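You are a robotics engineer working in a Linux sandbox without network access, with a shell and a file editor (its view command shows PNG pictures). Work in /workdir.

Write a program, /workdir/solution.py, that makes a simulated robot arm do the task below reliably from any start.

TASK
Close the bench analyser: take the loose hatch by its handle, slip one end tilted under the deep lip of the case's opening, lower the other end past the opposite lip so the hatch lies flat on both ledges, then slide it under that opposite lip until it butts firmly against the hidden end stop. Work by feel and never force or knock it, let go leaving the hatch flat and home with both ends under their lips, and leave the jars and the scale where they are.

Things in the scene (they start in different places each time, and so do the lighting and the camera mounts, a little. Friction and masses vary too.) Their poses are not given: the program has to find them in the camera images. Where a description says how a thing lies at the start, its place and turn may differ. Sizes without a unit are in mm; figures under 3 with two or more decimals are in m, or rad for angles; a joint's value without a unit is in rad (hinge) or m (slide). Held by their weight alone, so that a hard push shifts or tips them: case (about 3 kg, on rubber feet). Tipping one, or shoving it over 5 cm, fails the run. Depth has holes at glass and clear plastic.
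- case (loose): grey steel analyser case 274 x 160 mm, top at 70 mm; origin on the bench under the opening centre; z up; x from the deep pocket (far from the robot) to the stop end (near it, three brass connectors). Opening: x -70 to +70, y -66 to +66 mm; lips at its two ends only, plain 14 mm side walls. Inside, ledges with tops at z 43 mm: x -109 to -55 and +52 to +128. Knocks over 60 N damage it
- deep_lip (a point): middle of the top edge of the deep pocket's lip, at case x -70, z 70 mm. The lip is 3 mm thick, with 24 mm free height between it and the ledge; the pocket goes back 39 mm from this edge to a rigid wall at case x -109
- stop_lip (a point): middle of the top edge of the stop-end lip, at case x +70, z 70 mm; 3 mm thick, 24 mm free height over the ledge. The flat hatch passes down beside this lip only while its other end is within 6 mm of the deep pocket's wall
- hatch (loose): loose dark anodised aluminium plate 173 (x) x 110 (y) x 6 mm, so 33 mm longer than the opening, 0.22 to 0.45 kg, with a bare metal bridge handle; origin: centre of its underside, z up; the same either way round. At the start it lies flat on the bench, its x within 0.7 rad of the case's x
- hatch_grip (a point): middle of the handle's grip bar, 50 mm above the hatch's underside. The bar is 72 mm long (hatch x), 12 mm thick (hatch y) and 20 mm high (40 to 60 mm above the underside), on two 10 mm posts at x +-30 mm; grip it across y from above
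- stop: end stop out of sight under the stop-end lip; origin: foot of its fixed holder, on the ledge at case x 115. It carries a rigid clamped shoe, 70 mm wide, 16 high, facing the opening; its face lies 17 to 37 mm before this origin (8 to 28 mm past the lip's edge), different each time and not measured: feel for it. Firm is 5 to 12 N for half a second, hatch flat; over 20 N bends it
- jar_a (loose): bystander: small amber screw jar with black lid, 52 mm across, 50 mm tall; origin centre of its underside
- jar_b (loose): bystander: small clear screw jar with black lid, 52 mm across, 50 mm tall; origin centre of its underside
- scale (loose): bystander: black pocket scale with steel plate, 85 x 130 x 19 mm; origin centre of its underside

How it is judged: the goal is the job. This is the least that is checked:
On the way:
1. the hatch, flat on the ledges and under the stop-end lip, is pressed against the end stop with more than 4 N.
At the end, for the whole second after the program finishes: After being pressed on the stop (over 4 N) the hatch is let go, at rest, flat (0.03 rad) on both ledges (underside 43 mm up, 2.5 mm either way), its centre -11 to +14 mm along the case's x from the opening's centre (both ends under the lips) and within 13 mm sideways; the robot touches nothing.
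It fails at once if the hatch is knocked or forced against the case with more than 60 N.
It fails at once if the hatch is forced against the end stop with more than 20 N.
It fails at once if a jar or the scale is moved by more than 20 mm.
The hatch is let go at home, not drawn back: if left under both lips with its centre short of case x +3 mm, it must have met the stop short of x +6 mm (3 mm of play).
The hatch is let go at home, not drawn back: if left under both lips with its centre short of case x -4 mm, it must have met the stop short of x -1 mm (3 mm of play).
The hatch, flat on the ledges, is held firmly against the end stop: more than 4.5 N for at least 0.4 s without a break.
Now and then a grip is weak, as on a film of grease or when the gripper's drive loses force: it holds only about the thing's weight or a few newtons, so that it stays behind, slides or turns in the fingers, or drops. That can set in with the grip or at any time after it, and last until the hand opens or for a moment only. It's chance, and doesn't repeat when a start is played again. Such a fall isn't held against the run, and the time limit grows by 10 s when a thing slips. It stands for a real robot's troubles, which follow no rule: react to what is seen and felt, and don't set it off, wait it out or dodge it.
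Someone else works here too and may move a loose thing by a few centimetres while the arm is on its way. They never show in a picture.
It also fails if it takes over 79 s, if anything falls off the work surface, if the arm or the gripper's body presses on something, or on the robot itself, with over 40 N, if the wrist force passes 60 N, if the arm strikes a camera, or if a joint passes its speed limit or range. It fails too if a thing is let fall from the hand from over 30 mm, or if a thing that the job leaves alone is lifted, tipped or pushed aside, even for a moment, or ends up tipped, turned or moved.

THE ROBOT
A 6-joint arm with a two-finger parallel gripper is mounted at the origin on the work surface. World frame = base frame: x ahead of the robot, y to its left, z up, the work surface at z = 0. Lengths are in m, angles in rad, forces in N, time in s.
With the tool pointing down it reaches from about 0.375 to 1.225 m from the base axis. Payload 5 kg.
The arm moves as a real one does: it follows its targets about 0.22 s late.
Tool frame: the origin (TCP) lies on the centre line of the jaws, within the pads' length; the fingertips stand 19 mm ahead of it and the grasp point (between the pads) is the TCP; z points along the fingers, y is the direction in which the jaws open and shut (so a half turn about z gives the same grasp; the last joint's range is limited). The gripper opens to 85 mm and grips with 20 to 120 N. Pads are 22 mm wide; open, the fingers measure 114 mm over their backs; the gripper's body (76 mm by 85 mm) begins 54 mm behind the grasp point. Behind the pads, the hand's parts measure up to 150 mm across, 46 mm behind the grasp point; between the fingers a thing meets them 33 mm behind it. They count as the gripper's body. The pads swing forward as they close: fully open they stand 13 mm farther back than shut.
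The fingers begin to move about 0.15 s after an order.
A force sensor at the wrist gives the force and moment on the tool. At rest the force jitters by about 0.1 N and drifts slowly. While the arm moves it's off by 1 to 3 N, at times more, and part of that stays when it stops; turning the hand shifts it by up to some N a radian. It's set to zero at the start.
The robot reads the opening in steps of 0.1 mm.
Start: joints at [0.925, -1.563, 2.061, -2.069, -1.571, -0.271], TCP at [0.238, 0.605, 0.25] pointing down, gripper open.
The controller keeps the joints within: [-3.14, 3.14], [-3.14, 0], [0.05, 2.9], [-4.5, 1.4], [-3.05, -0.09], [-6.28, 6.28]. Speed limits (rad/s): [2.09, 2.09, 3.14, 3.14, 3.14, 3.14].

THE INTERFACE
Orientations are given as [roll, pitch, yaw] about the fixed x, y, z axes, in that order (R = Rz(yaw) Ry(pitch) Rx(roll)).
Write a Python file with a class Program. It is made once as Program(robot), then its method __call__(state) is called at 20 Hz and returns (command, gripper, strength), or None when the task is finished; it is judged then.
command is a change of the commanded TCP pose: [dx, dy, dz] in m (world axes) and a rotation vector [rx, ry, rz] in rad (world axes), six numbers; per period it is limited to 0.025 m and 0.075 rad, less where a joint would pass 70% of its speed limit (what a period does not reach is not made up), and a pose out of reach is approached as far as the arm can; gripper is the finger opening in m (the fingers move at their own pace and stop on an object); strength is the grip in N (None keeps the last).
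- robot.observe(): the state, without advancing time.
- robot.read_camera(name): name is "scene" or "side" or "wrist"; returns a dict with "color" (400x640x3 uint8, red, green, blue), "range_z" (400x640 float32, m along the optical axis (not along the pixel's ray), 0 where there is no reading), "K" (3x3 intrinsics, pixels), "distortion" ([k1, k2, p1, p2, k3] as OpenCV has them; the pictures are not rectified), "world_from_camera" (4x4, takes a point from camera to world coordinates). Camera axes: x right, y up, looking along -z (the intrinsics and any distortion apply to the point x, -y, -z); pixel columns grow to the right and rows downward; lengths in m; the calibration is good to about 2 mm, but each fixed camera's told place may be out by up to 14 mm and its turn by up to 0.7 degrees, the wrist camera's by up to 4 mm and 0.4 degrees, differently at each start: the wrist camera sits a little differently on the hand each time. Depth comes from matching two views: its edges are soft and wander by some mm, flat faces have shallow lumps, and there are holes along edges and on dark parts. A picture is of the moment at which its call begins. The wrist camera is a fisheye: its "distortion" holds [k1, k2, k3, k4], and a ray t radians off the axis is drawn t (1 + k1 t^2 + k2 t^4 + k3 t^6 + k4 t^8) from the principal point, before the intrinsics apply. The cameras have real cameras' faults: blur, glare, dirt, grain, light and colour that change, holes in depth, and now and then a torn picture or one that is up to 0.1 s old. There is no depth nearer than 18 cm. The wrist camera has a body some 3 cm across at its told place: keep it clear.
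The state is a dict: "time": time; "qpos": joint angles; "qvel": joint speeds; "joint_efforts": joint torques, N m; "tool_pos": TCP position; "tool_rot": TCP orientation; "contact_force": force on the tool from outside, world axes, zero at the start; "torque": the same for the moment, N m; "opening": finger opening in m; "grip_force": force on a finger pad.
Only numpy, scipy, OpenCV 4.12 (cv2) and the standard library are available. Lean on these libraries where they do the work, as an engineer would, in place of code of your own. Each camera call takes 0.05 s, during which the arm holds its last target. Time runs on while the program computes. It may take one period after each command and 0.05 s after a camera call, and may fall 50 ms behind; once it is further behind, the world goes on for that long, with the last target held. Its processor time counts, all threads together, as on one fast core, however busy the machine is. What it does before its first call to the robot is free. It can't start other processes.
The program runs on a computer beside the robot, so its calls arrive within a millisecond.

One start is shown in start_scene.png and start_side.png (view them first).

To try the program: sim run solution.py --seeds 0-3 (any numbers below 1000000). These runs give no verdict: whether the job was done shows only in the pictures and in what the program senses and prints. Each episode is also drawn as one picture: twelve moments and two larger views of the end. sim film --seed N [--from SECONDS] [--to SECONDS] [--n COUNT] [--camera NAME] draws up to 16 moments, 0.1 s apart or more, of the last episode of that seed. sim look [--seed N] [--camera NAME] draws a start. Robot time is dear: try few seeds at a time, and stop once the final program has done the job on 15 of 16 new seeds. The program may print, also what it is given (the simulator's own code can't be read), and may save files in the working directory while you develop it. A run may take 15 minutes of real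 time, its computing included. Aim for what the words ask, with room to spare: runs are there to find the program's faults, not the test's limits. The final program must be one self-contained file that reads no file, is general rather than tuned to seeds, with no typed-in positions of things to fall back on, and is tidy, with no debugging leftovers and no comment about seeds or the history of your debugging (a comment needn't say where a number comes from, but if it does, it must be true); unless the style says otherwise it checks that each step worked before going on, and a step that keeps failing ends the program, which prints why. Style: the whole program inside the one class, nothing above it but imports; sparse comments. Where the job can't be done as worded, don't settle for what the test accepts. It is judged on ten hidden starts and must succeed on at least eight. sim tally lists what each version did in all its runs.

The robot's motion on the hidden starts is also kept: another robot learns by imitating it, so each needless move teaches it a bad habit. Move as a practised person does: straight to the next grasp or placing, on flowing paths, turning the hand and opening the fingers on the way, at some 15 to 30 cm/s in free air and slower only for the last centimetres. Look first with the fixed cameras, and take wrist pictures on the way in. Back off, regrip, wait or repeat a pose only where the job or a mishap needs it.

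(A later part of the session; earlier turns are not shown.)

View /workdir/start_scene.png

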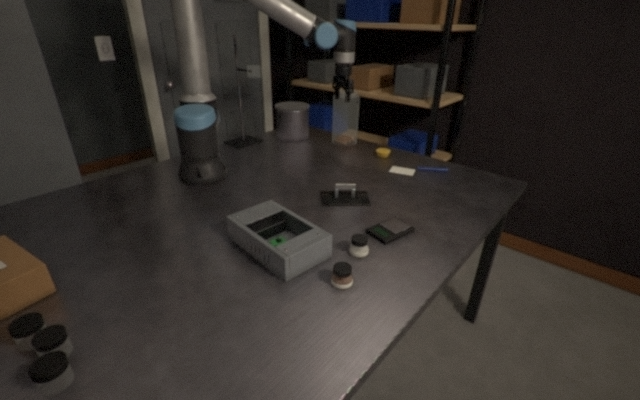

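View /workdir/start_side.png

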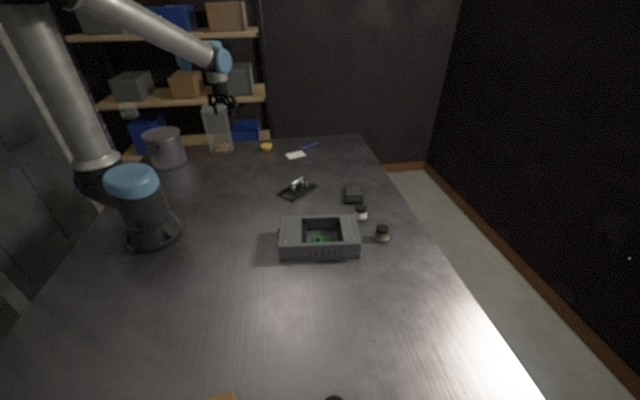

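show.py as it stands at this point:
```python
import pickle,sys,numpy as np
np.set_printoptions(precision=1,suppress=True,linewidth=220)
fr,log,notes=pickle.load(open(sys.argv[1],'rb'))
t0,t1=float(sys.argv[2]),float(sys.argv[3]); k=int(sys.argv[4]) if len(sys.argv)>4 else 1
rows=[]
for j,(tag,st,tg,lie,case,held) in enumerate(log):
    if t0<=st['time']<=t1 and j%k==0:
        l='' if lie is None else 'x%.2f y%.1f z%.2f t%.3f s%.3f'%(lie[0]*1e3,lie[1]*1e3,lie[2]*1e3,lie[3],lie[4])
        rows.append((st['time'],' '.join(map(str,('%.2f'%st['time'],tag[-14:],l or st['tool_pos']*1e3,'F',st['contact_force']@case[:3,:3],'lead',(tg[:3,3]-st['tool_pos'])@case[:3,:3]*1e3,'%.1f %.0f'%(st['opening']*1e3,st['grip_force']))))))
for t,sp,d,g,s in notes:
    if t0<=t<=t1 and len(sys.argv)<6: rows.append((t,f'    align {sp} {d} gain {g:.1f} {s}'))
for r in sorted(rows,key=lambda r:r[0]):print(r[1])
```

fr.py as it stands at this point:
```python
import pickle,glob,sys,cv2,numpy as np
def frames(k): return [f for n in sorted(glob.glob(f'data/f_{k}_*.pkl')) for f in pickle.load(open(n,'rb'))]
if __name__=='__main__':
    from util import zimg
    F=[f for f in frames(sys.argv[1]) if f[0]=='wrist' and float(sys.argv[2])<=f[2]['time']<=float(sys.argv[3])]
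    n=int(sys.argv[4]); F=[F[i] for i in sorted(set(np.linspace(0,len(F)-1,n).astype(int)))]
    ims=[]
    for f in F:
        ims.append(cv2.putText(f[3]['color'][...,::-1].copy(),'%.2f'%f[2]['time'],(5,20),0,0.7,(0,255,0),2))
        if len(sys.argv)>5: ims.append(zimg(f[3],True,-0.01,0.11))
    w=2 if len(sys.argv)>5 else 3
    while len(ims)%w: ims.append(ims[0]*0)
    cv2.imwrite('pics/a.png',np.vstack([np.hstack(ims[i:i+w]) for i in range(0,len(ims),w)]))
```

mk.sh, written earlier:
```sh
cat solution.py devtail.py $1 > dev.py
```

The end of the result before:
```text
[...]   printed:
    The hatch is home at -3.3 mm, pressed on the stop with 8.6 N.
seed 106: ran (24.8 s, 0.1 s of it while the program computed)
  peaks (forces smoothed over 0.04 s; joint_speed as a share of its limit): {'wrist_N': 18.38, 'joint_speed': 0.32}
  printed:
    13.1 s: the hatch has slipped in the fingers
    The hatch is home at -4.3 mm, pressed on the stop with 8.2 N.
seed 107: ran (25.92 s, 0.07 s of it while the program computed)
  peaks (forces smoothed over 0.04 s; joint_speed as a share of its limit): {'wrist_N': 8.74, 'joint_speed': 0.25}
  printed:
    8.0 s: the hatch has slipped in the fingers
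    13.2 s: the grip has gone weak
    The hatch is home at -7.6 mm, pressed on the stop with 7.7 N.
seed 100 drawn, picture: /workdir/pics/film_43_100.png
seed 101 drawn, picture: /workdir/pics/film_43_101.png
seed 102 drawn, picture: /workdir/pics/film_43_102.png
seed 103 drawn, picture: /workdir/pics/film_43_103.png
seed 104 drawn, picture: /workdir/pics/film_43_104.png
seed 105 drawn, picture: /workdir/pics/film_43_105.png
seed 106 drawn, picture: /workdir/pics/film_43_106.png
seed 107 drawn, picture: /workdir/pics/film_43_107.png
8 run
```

```bash
cd /workdir; sed -i 's/fetch/reach/g' devtail.py; sh mk.sh; sim run dev.py --seeds 101,102,104,106 2>&1 || true; sim film --seed 107 --from 5 --to 9 --n 12 --camera wrist
```

```text
seed 101: ran (26.4 s)
  peaks (forces smoothed over 0.04 s; joint_speed as a share of its limit): {'wrist_N': 13.46, 'joint_speed': 0.35}
  printed:
      [3.60] hatch jumped
    8.9 s: the hatch has slipped in the fingers
    The hatch is home at +5.6 mm, pressed on the stop with 7.8 N.
    0.0:reach/travel 5.0:grip 5.5:carry_in/travel 8.9:recover/halt 9.2:recover/set_down/travel 9.9:recover/set_down/halt 10.1:recover/set_down/feel 10.4:reach/travel 12.4:grip 12.9:carry_in/travel 15.7:lay_flat/feel 17.0:lay_flat 17.1:lay_flat/travel 18.4:slide_home/feel 19.2:slide_home 19.6:slide_home/feel 22.6:slide_home 24.1:withdraw/travel 25.1:
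    hhhhhhhhHHHHcccccCCCCCCCCHHHhcccCCCCC scores [1.47 0.47 0.29]
    top gains [2.1 2.7 6. ]
    hold 7.2..8.7 end lie [-80.9  -0.   43.4  -1.9  -0.1]
    log 0.480_0.337 home centre 5.6
seed 102: ran (17.71 s, 0.06 s of it while the program computed)
  peaks (forces smoothed over 0.04 s; joint_speed as a share of its limit): {'wrist_N': 8.69, 'joint_speed': 0.27}; upsets: ['hatch was moved 26 mm at 1.6 s']
  printed:
      [0.76] hatch jumped
      [1.96] hatch jumped
      [5.21] case jumped
    The hatch is home at -2.1 mm, pressed on the stop with 8.3 N.
    0.0:reach/travel 3.3:grip 3.8:carry_in/travel 8.3:lay_flat/feel 9.7:lay_flat 9.7:lay_flat/travel 11.0:slide_home/feel 11.7:slide_home 12.1:slide_home/feel 14.0:slide_home 15.4:withdraw/travel 16.4:
    HHHHHHHHhcccccCCCCCCCCC scores [1.19 0.37 0.35]
    top gains [0.3 0.4 1. ]
    hold 7.0..8.5 end lie [-88.5   0.1  43.8  -1.6   0.1]
    log 0.596_-0.212 home centre -2.1
seed 104: ran (18.16 s, 0.11 s of it while the program computed)
  peaks (forces smoothed over 0.04 s; joint_speed as a share of its limit): {'wrist_N': 9.09, 'joint_speed': 0.29}
  printed:
      [0.20] hatch jumped
    The hatch is home at +1.3 mm, pressed on the stop with 8.6 N.
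    0.0:reach/travel 2.7:grip 3.2:carry_in/travel 8.0:lay_flat/feel 9.2:lay_flat 9.3:lay_flat/travel 10.6:slide_home/feel 11.3:slide_home 11.8:slide_home/feel 14.1:slide_home 15.8:withdraw/travel 16.7:
    HHHHHHHHccccCCCCCCCCCCC scores [1.3  0.34 0.3 ]
    top gains [0.3 0.4 0.5]
    hold 7.4..8.9 end lie [-85.2   0.1  43.7  -1.8   0.1]
    log 0.494_-0.204 home centre 1.3
seed 106: ran (20.9 s)
  peaks (forces smoothed over 0.04 s; joint_speed as a share of its limit): {'wrist_N': 8.8, 'joint_speed': 0.32}
  printed:
    The hatch is home at -1.3 mm, pressed on the stop with 8.1 N.
    0.0:reach/travel 5.2:grip 5.8:carry_in/travel 10.9:lay_flat/feel 12.3:lay_flat 12.4:lay_flat/travel 13.7:slide_home/feel 14.5:slide_home 14.9:slide_home/feel 16.9:slide_home 18.6:withdraw/travel 19.6:
    hhhhhhHHHcccccccCCCCCCCCC scores [1.59 0.27 0.17]
    top gains [1.2 1.3 1.3]
    hold 7.3..8.8 end lie [-87.8  -0.2  43.8  -2.2  -0.1]
    log 0.520_0.263 home centre -1.3
seed 101 drawn, picture: /workdir/pics/film_47_101.png
seed 102 drawn, picture: /workdir/pics/film_47_102.png
seed 104 drawn, picture: /workdir/pics/film_47_104.png
seed 106 drawn, picture: /workdir/pics/film_47_106.png
4 run
picture: /workdir/pics/part_1_107.png
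```

```bash
cd /workdir; python3 show.py data/r_0.480_0.337.pkl 5.2 10.5 3 | grep -v "(0, 1, 5) .*0\.[0-9]* *\]$xx" | cut -c1-160; python3 fr.py 0.480_0.337 7.6 10 9
```

View /workdir/pics/a.png

View /workdir/pics/part_1_107.png

```text
5.25 grip [ 617.  -121.8   50.5] F [-0.5  0.  -0. ] lead [-0.   0.  -0.5] 41.8 0
5.40 grip [ 617.  -121.8   50.1] F [-0.4  0.   0.2] lead [-0.   0.  -0.1] 19.2 0
    align (0, 2, 4) [ 0. -0.  0.  0.  0.  0.] gain 0.0 [0.9 0.9 0.9 0.8 0.8 0.8 0.9 0.8 0.9 0.8 0.9 0.8 0.8 0.9 0.8]
5.60 arry_in/travel x-153.30 y391.3 z-0.02 t0.000 s1.042 F [ 0.2 -0.1  4.2] lead [ 0.2 -0.1  6.5] 10.7 81
    align (0, 2, 4) [-0.  0.  0.  0. -0.  0.] gain 0.0 [0.9 0.9 0.9 0.8 0.8 0.8 0.9 0.8 0.9 0.8 0.9 0.8 0.8 0.9 0.8]
5.80 arry_in/travel x-152.73 y391.0 z4.04 t0.000 s1.042 F [-0.4 -0.6 -3.3] lead [-0.4  0.2 27.2] 10.7 80
5.95 arry_in/travel x-152.68 y391.0 z16.09 t0.000 s1.042 F [ 2.   0.8 -3.5] lead [-0.5  0.2 51.2] 10.7 80
    align (0, 2, 4) [ 0. -0.  0. -0. -0. -0.] gain 0.0 [0.9 0.9 0.9 0.8 0.8 0.8 0.8 0.7 0.8 0.8 0.9 0.8 0.8 0.9 0.8]
6.15 arry_in/travel x-153.00 y391.2 z44.91 t0.000 s1.042 F [ 0.4 -0.1 -1.9] lead [ 1.1 -4.4 44.9] 10.7 80
    align (0, 2, 4) [ 0.  -0.  -0.7  0.   0.3 -0. ] gain 0.0 [0.9 0.9 0.9 0.9 0.8 0.8 0.8 0.8 0.8 0.9 0.9 0.8 0.8 0.9 0.7]
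6.35 arry_in/travel x-153.23 y389.1 z77.87 t0.000 s1.036 F [-0.8  1.1 -2.3] lead [  8.7 -29.   26.3] 10.7 80
    align (0, 2, 4) [ 0.  -0.  -1.3 -0.   0.7 -0. ] gain 0.1 [0.9 0.9 0.9 0.9 0.8 0.9 0.9 0.8 0.8 0.9 0.9 0.8 0.9 0.9 0.7]
6.55 arry_in/travel x-150.65 y370.6 z98.21 t0.000 s0.990 F [-0.5 -0.7 -2.6] lead [ 16.3 -54.8   6.8] 10.7 80
6.70 arry_in/travel x-147.30 y347.1 z103.31 t0.000 s0.931 F [-1.4 -0.5 -1.7] lead [ 21.4 -71.7   1.7] 10.7 80
    align (0, 2, 4) [-0.   0.  -1.3  0.   0.7 -0. ] gain 0.1 [0.9 0.9 0.9 0.9 0.9 0.9 0.9 0.9 0.9 0.9 0.9 0.8 0.9 0.9 0.7]
6.90 arry_in/travel x-140.74 y307.3 z104.61 t0.000 s0.831 F [-1.1  1.2 -2.8] lead [ 20.1 -67.1   0.4] 10.7 80
    align (0, 2, 4) [ 0.  -0.  -1.3 -0.   0.3 -0. ] gain 0.1 [0.9 0.9 0.9 0.9 0.9 0.9 0.9 0.9 0.9 0.8 0.9 0.8 0.9 0.9 0.7]
7.10 arry_in/travel x-134.72 y260.8 z104.72 t0.000 s0.741 F [-1.7  1.4 -3.4] lead [ 21.  -66.2   0.3] 10.7 80
    align (0, 2, 4) [-0.  -0.  -1.3 -0.   0.3  0. ] gain 0.1 [0.9 0.9 0.9 0.8 0.9 0.9 0.9 0.9 0.9 0.9 0.9 0.9 0.9 0.9 0.7]
7.30 arry_in/travel x-124.73 y221.7 z104.79 t0.000 s0.621 F [ 0.6 -2.8 -2.6] lead [ 20.  -65.2   0.2] 10.7 80
7.45 arry_in/travel x-118.57 y194.4 z104.76 t0.000 s0.544 F [-0.5 -0.1 -4.5] lead [ 22.5 -74.1   0.2] 10.7 80
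    align (0, 2, 4) [-0.  -0.  -1.3 -0.   0.3 -0. ] gain 0.1 [0.9 0.9 0.8 0.8 0.9 0.9 0.9 0.9 0.9 0.8 0.9 0.9 0.9 0.9 0.7]
7.65 arry_in/travel x-108.84 y155.3 z104.70 t0.001 s0.435 F [-1.4  1.9 -3.1] lead [ 20.4 -67.5   0.3] 10.7 80
    align (0, 2, 4) [ 0.  0.  0. -0. -0. -0.] gain 0.0 [0.8 0.9 0.8 0.6 0.9 0.6 0.9 0.8 0.9 0.8 0.9 0.9 0.9 0.9 0.7]
7.85 arry_in/travel x-98.49 y115.3 z104.69 t0.001 s0.328 F [-2.4 -0.1 -4.3] lead [ 20.3 -66.7   0.3] 10.7 80
    align (0, 2, 4) [ 0.4 -0.  -1.3  0.  -0.3  0. ] gain 0.3 [0.8 0.8 0.9 0.7 0.9 0.4 0.9 0.5 0.9 0.8 0.9 0.8 0.8 0.9 0.8]
8.05 arry_in/travel x-86.21 y75.3 z104.70 t0.001 s0.209 F [-1.9 -2.9 -4.5] lead [ 19.  -63.5   0.1] 10.7 80
8.20 arry_in/travel x-77.49 y47.5 z104.55 t0.002 s0.133 F [-2.9  0.4 -2.6] lead [ 14.4 -55.5  -2.6] 10.7 80
    align (0, 2, 4) [ 0.4  0.  -0.7  0.   0.  -0. ] gain 0.2 [0.8 0.8 0.9 0.6 0.9 0.6 0.9 0.8 0.9 0.7 0.9 0.9 0.9 0.7 0.7]
8.40 arry_in/travel x-66.56 y16.6 z101.79 t0.020 s0.048 F [-4.3 -1.3 -3.7] lead [  1.3 -21.2  -5.4] 10.7 80
    align (0, 2, 4) [ 0.  -0.  -3.3  0.   1.   0. ] gain 1.3 [0.9 0.7 0.7 0.7 0.9 0.7 0.9 0.7 0.9 0.7 0.9 0.8 0.9 0.8 0.8]
8.60 arry_in/travel x-61.60 y3.5 z92.86 t0.080 s0.009 F [-2.5 -0.3 -2.5] lead [-4.6 -4.  -8.3] 10.7 80
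    align (0, 2, 4) [-7.2  0.   0.6 -0.   6.2 -0. ] gain 2.7 [0.9 1.  0.9 0.8 0.7 0.8 0.8 0.8 0.8 0.8 0.9 0.8 0.9 0.5 0.8]
    align (0, 2, 4) [ 0. -0.  0. -0.  0. -0.] gain 0.0 [0.9 1.  0.9 0.8 0.8 0.8 0.8 0.8 0.8 0.8 0.9 0.8 0.9 0.5 0.8]
8.80 arry_in/travel x-60.53 y0.8 z80.76 t0.153 s0.001 F [-3.9  0.7 -3. ] lead [ -2.5  -0.9 -11.7] 10.7 80
8.95 recover/halt x-70.63 y0.3 z87.92 t0.106 s0.000 F [-3.5  1.3 -3.6] lead [0. 0. 0.] 10.7 80
    align (0, 2, 4) [-7.6  0.  10.4 -0.   4.5 -0. ] gain 2.1 [0.9 1.  1.  0.8 0.4 0.8 0.4 0.7 0.6 0.4 0.9 0.8 0.9 0.3 0.8]
    align (0, 2, 4) [ 0. -0.  0.  0. -0.  0.] gain 0.0 [0.9 0.9 0.9 0.9 0.3 0.8 0.5 0.7 0.5 0.3 0.9 0.8 0.8 0.4 0.9]
9.15 et_down/travel x-70.28 y0.3 z80.27 t0.118 s-0.000 F [-3.4  0.2 -4.7] lead [-0.6 -0.1  7.1] 10.7 80
    align (0, 2, 4) [ 0.5 -0.   3.2  0.  -1.7  0. ] gain 0.7 [0.9 1.  0.9 0.3 0.1 0.5 0.4 0.8 0.4 0.7 0.8 0.8 0.9 0.4 0.9]
9.35 et_down/travel x-70.60 y0.2 z85.68 t0.116 s-0.000 F [-3.4  0.6 -4.3] lead [-4.6 -0.1 -1.3] 10.7 80
    align (0, 2, 4) [ 0. -0.  0.  0. -0.  0.] gain 0.0 [1.  1.  0.9 0.7 0.3 0.9 0.5 0.8 0.3 0.5 0.8 0.8 0.8 0.4 0.9]
9.55 et_down/travel x-73.68 y0.2 z87.74 t0.095 s-0.000 F [-3.4  0.6 -3.3] lead [-6.6 -0.2 -8.4] 10.7 80
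    align (0, 2, 4) [ 4.5  0.   1.3 -0.  -4.1 -0. ] gain 1.2 [0.9 0.9 0.9 0.5 0.3 0.8 0.5 0.8 0.4 0.4 0.9 0.8 0.9 0.4 0.9]
9.75 et_down/travel x-80.50 y0.2 z86.42 t0.044 s0.000 F [-3.4  0.5 -2.3] lead [ -4.1  -0.1 -10.5] 10.7 80
    align (0, 2, 4) [  7.7  -0.  -11.   -0.   -2.8  -0. ] gain 6.0 [0.7 0.8 0.8 0.7 0.9 0.7 0.6 0.7 0.7 0.8 0.5 0.9 0.9 0.8 0.8]
    align (0, 2, 4) [ 0.6 -0.  -0.8  0.  -0.3  0. ] gain 0.4 [0.7 0.8 0.8 0.8 0.9 0.7 0.6 0.7 0.7 0.8 0.4 0.9 0.9 0.6 0.7]
9.95 /set_down/halt x-77.53 y-0.2 z66.37 t0.060 s0.000 F [-0.9  1.1 12.2] lead [0. 0. 0.] 10.7 83
10.10 /set_down/feel x-78.46 y-0.3 z64.99 t0.054 s0.000 F [-5.   1.1  6.9] lead [-0. -0.  3.] 10.7 82
10.25 recover/let_go [478.  337.2 123.3] F [-4.4  0.8 -1.4] lead [0.1 0.  1.4] 10.7 81
10.40 reach/travel [477.9 337.2 124.3] F [-3.7  0.8  0.1] lead [-0.1 -0.   2.2] 24.0 0
```

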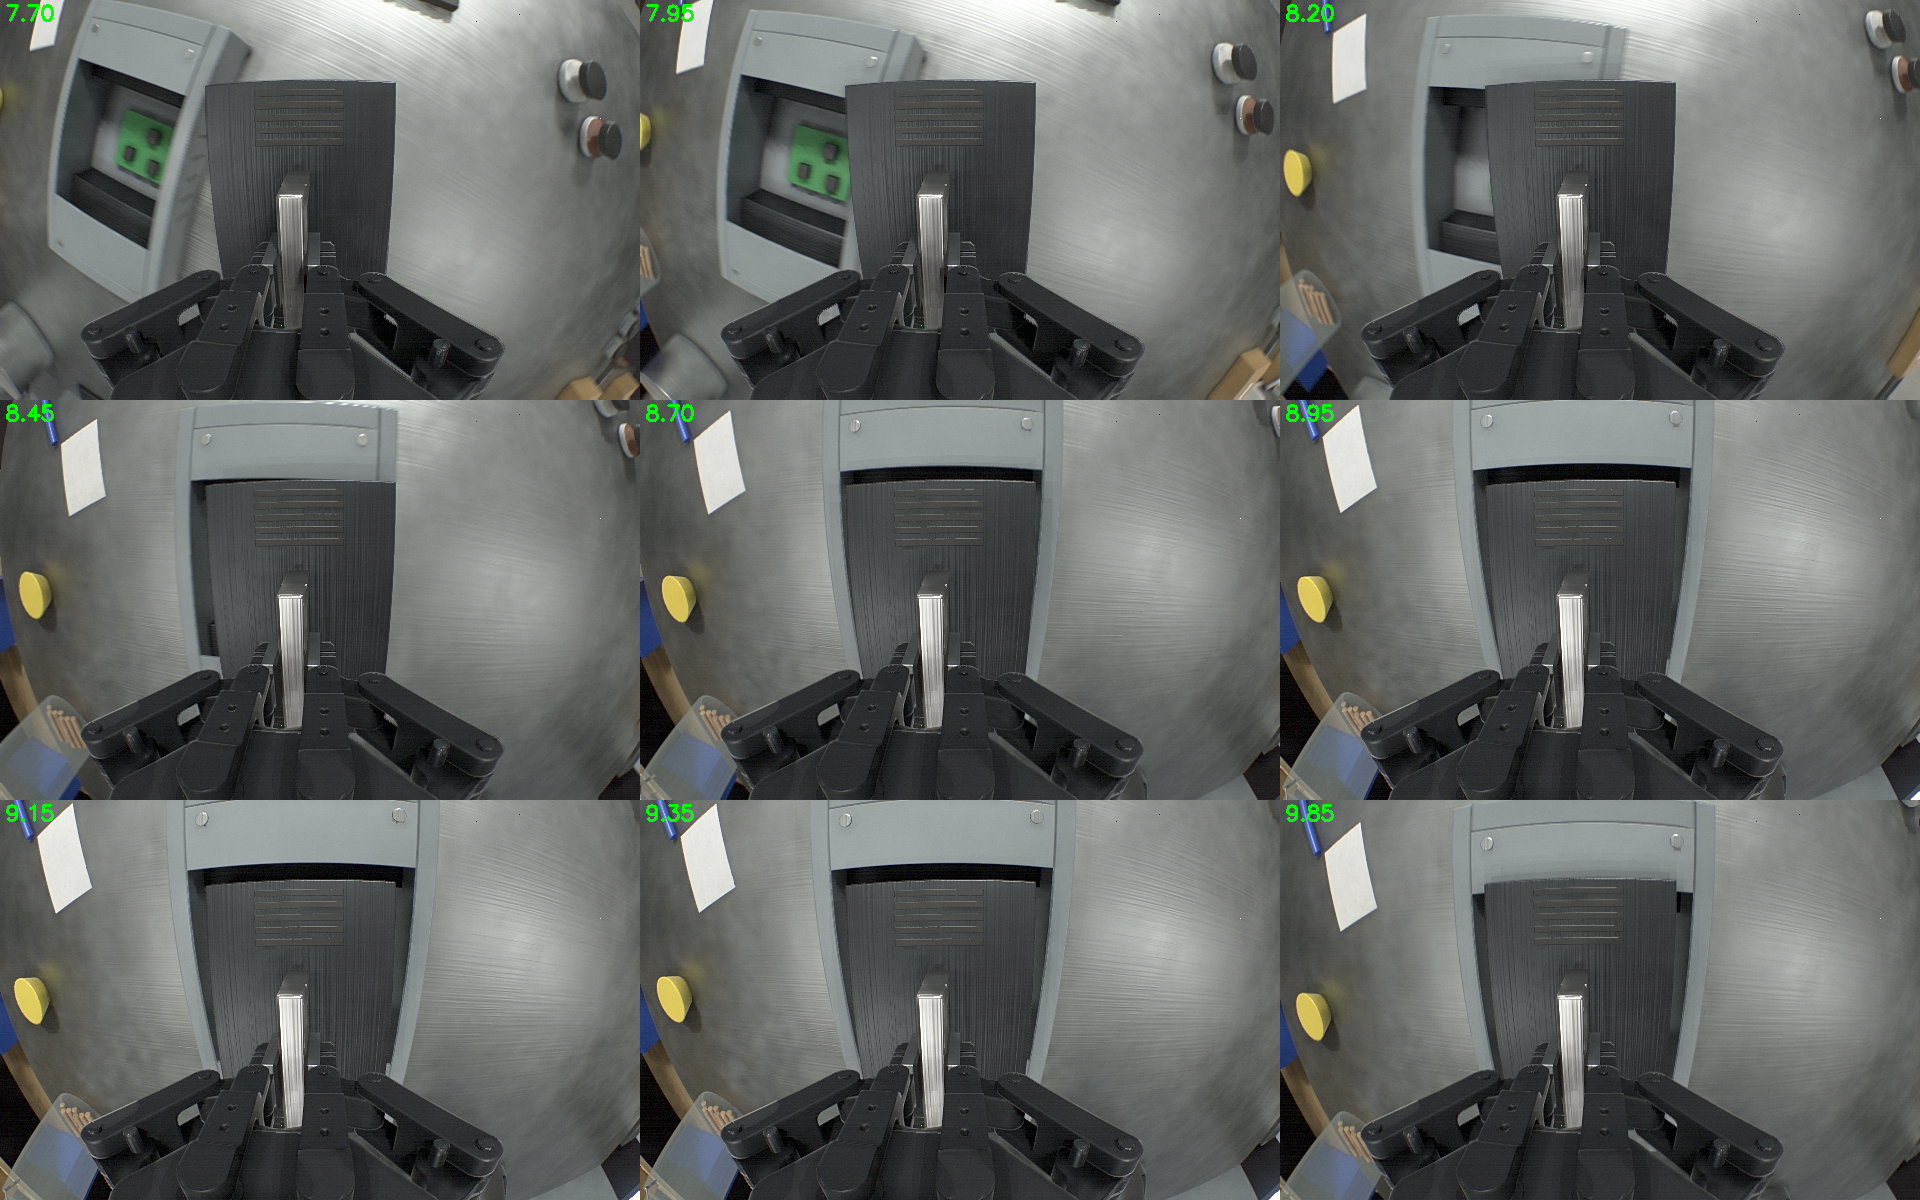

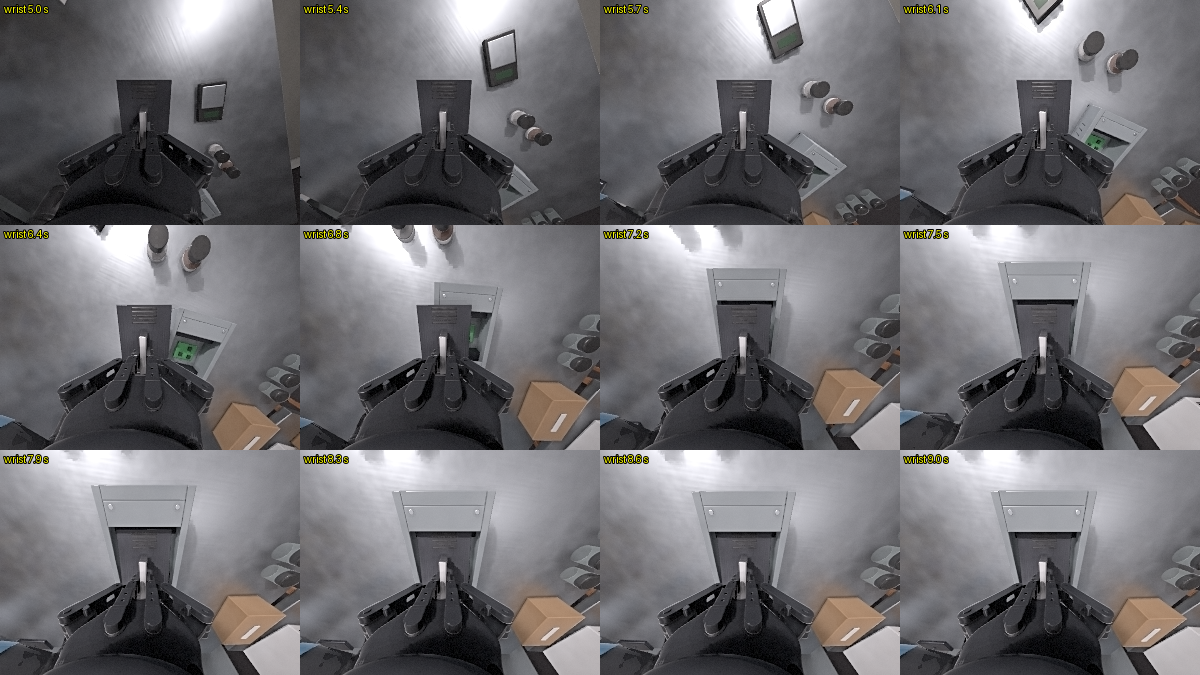

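View /workdir/pics/film_43_104.png

```bash
cd /workdir; python3 - <<'E'
import cv2,numpy as np
r=[]
for s in (102,104,106):
    a=[cv2.imread(f'pics/film_{k}_{s}.png')[675+130:675+350,180:420] for k in (43,47)]
    r.append(cv2.resize(np.vstack(a),None,fx=2.5,fy=2.5,interpolation=cv2.INTER_CUBIC))
cv2.imwrite('pics/a.png',np.hstack(r))
E
```

View /workdir/pics/a.png

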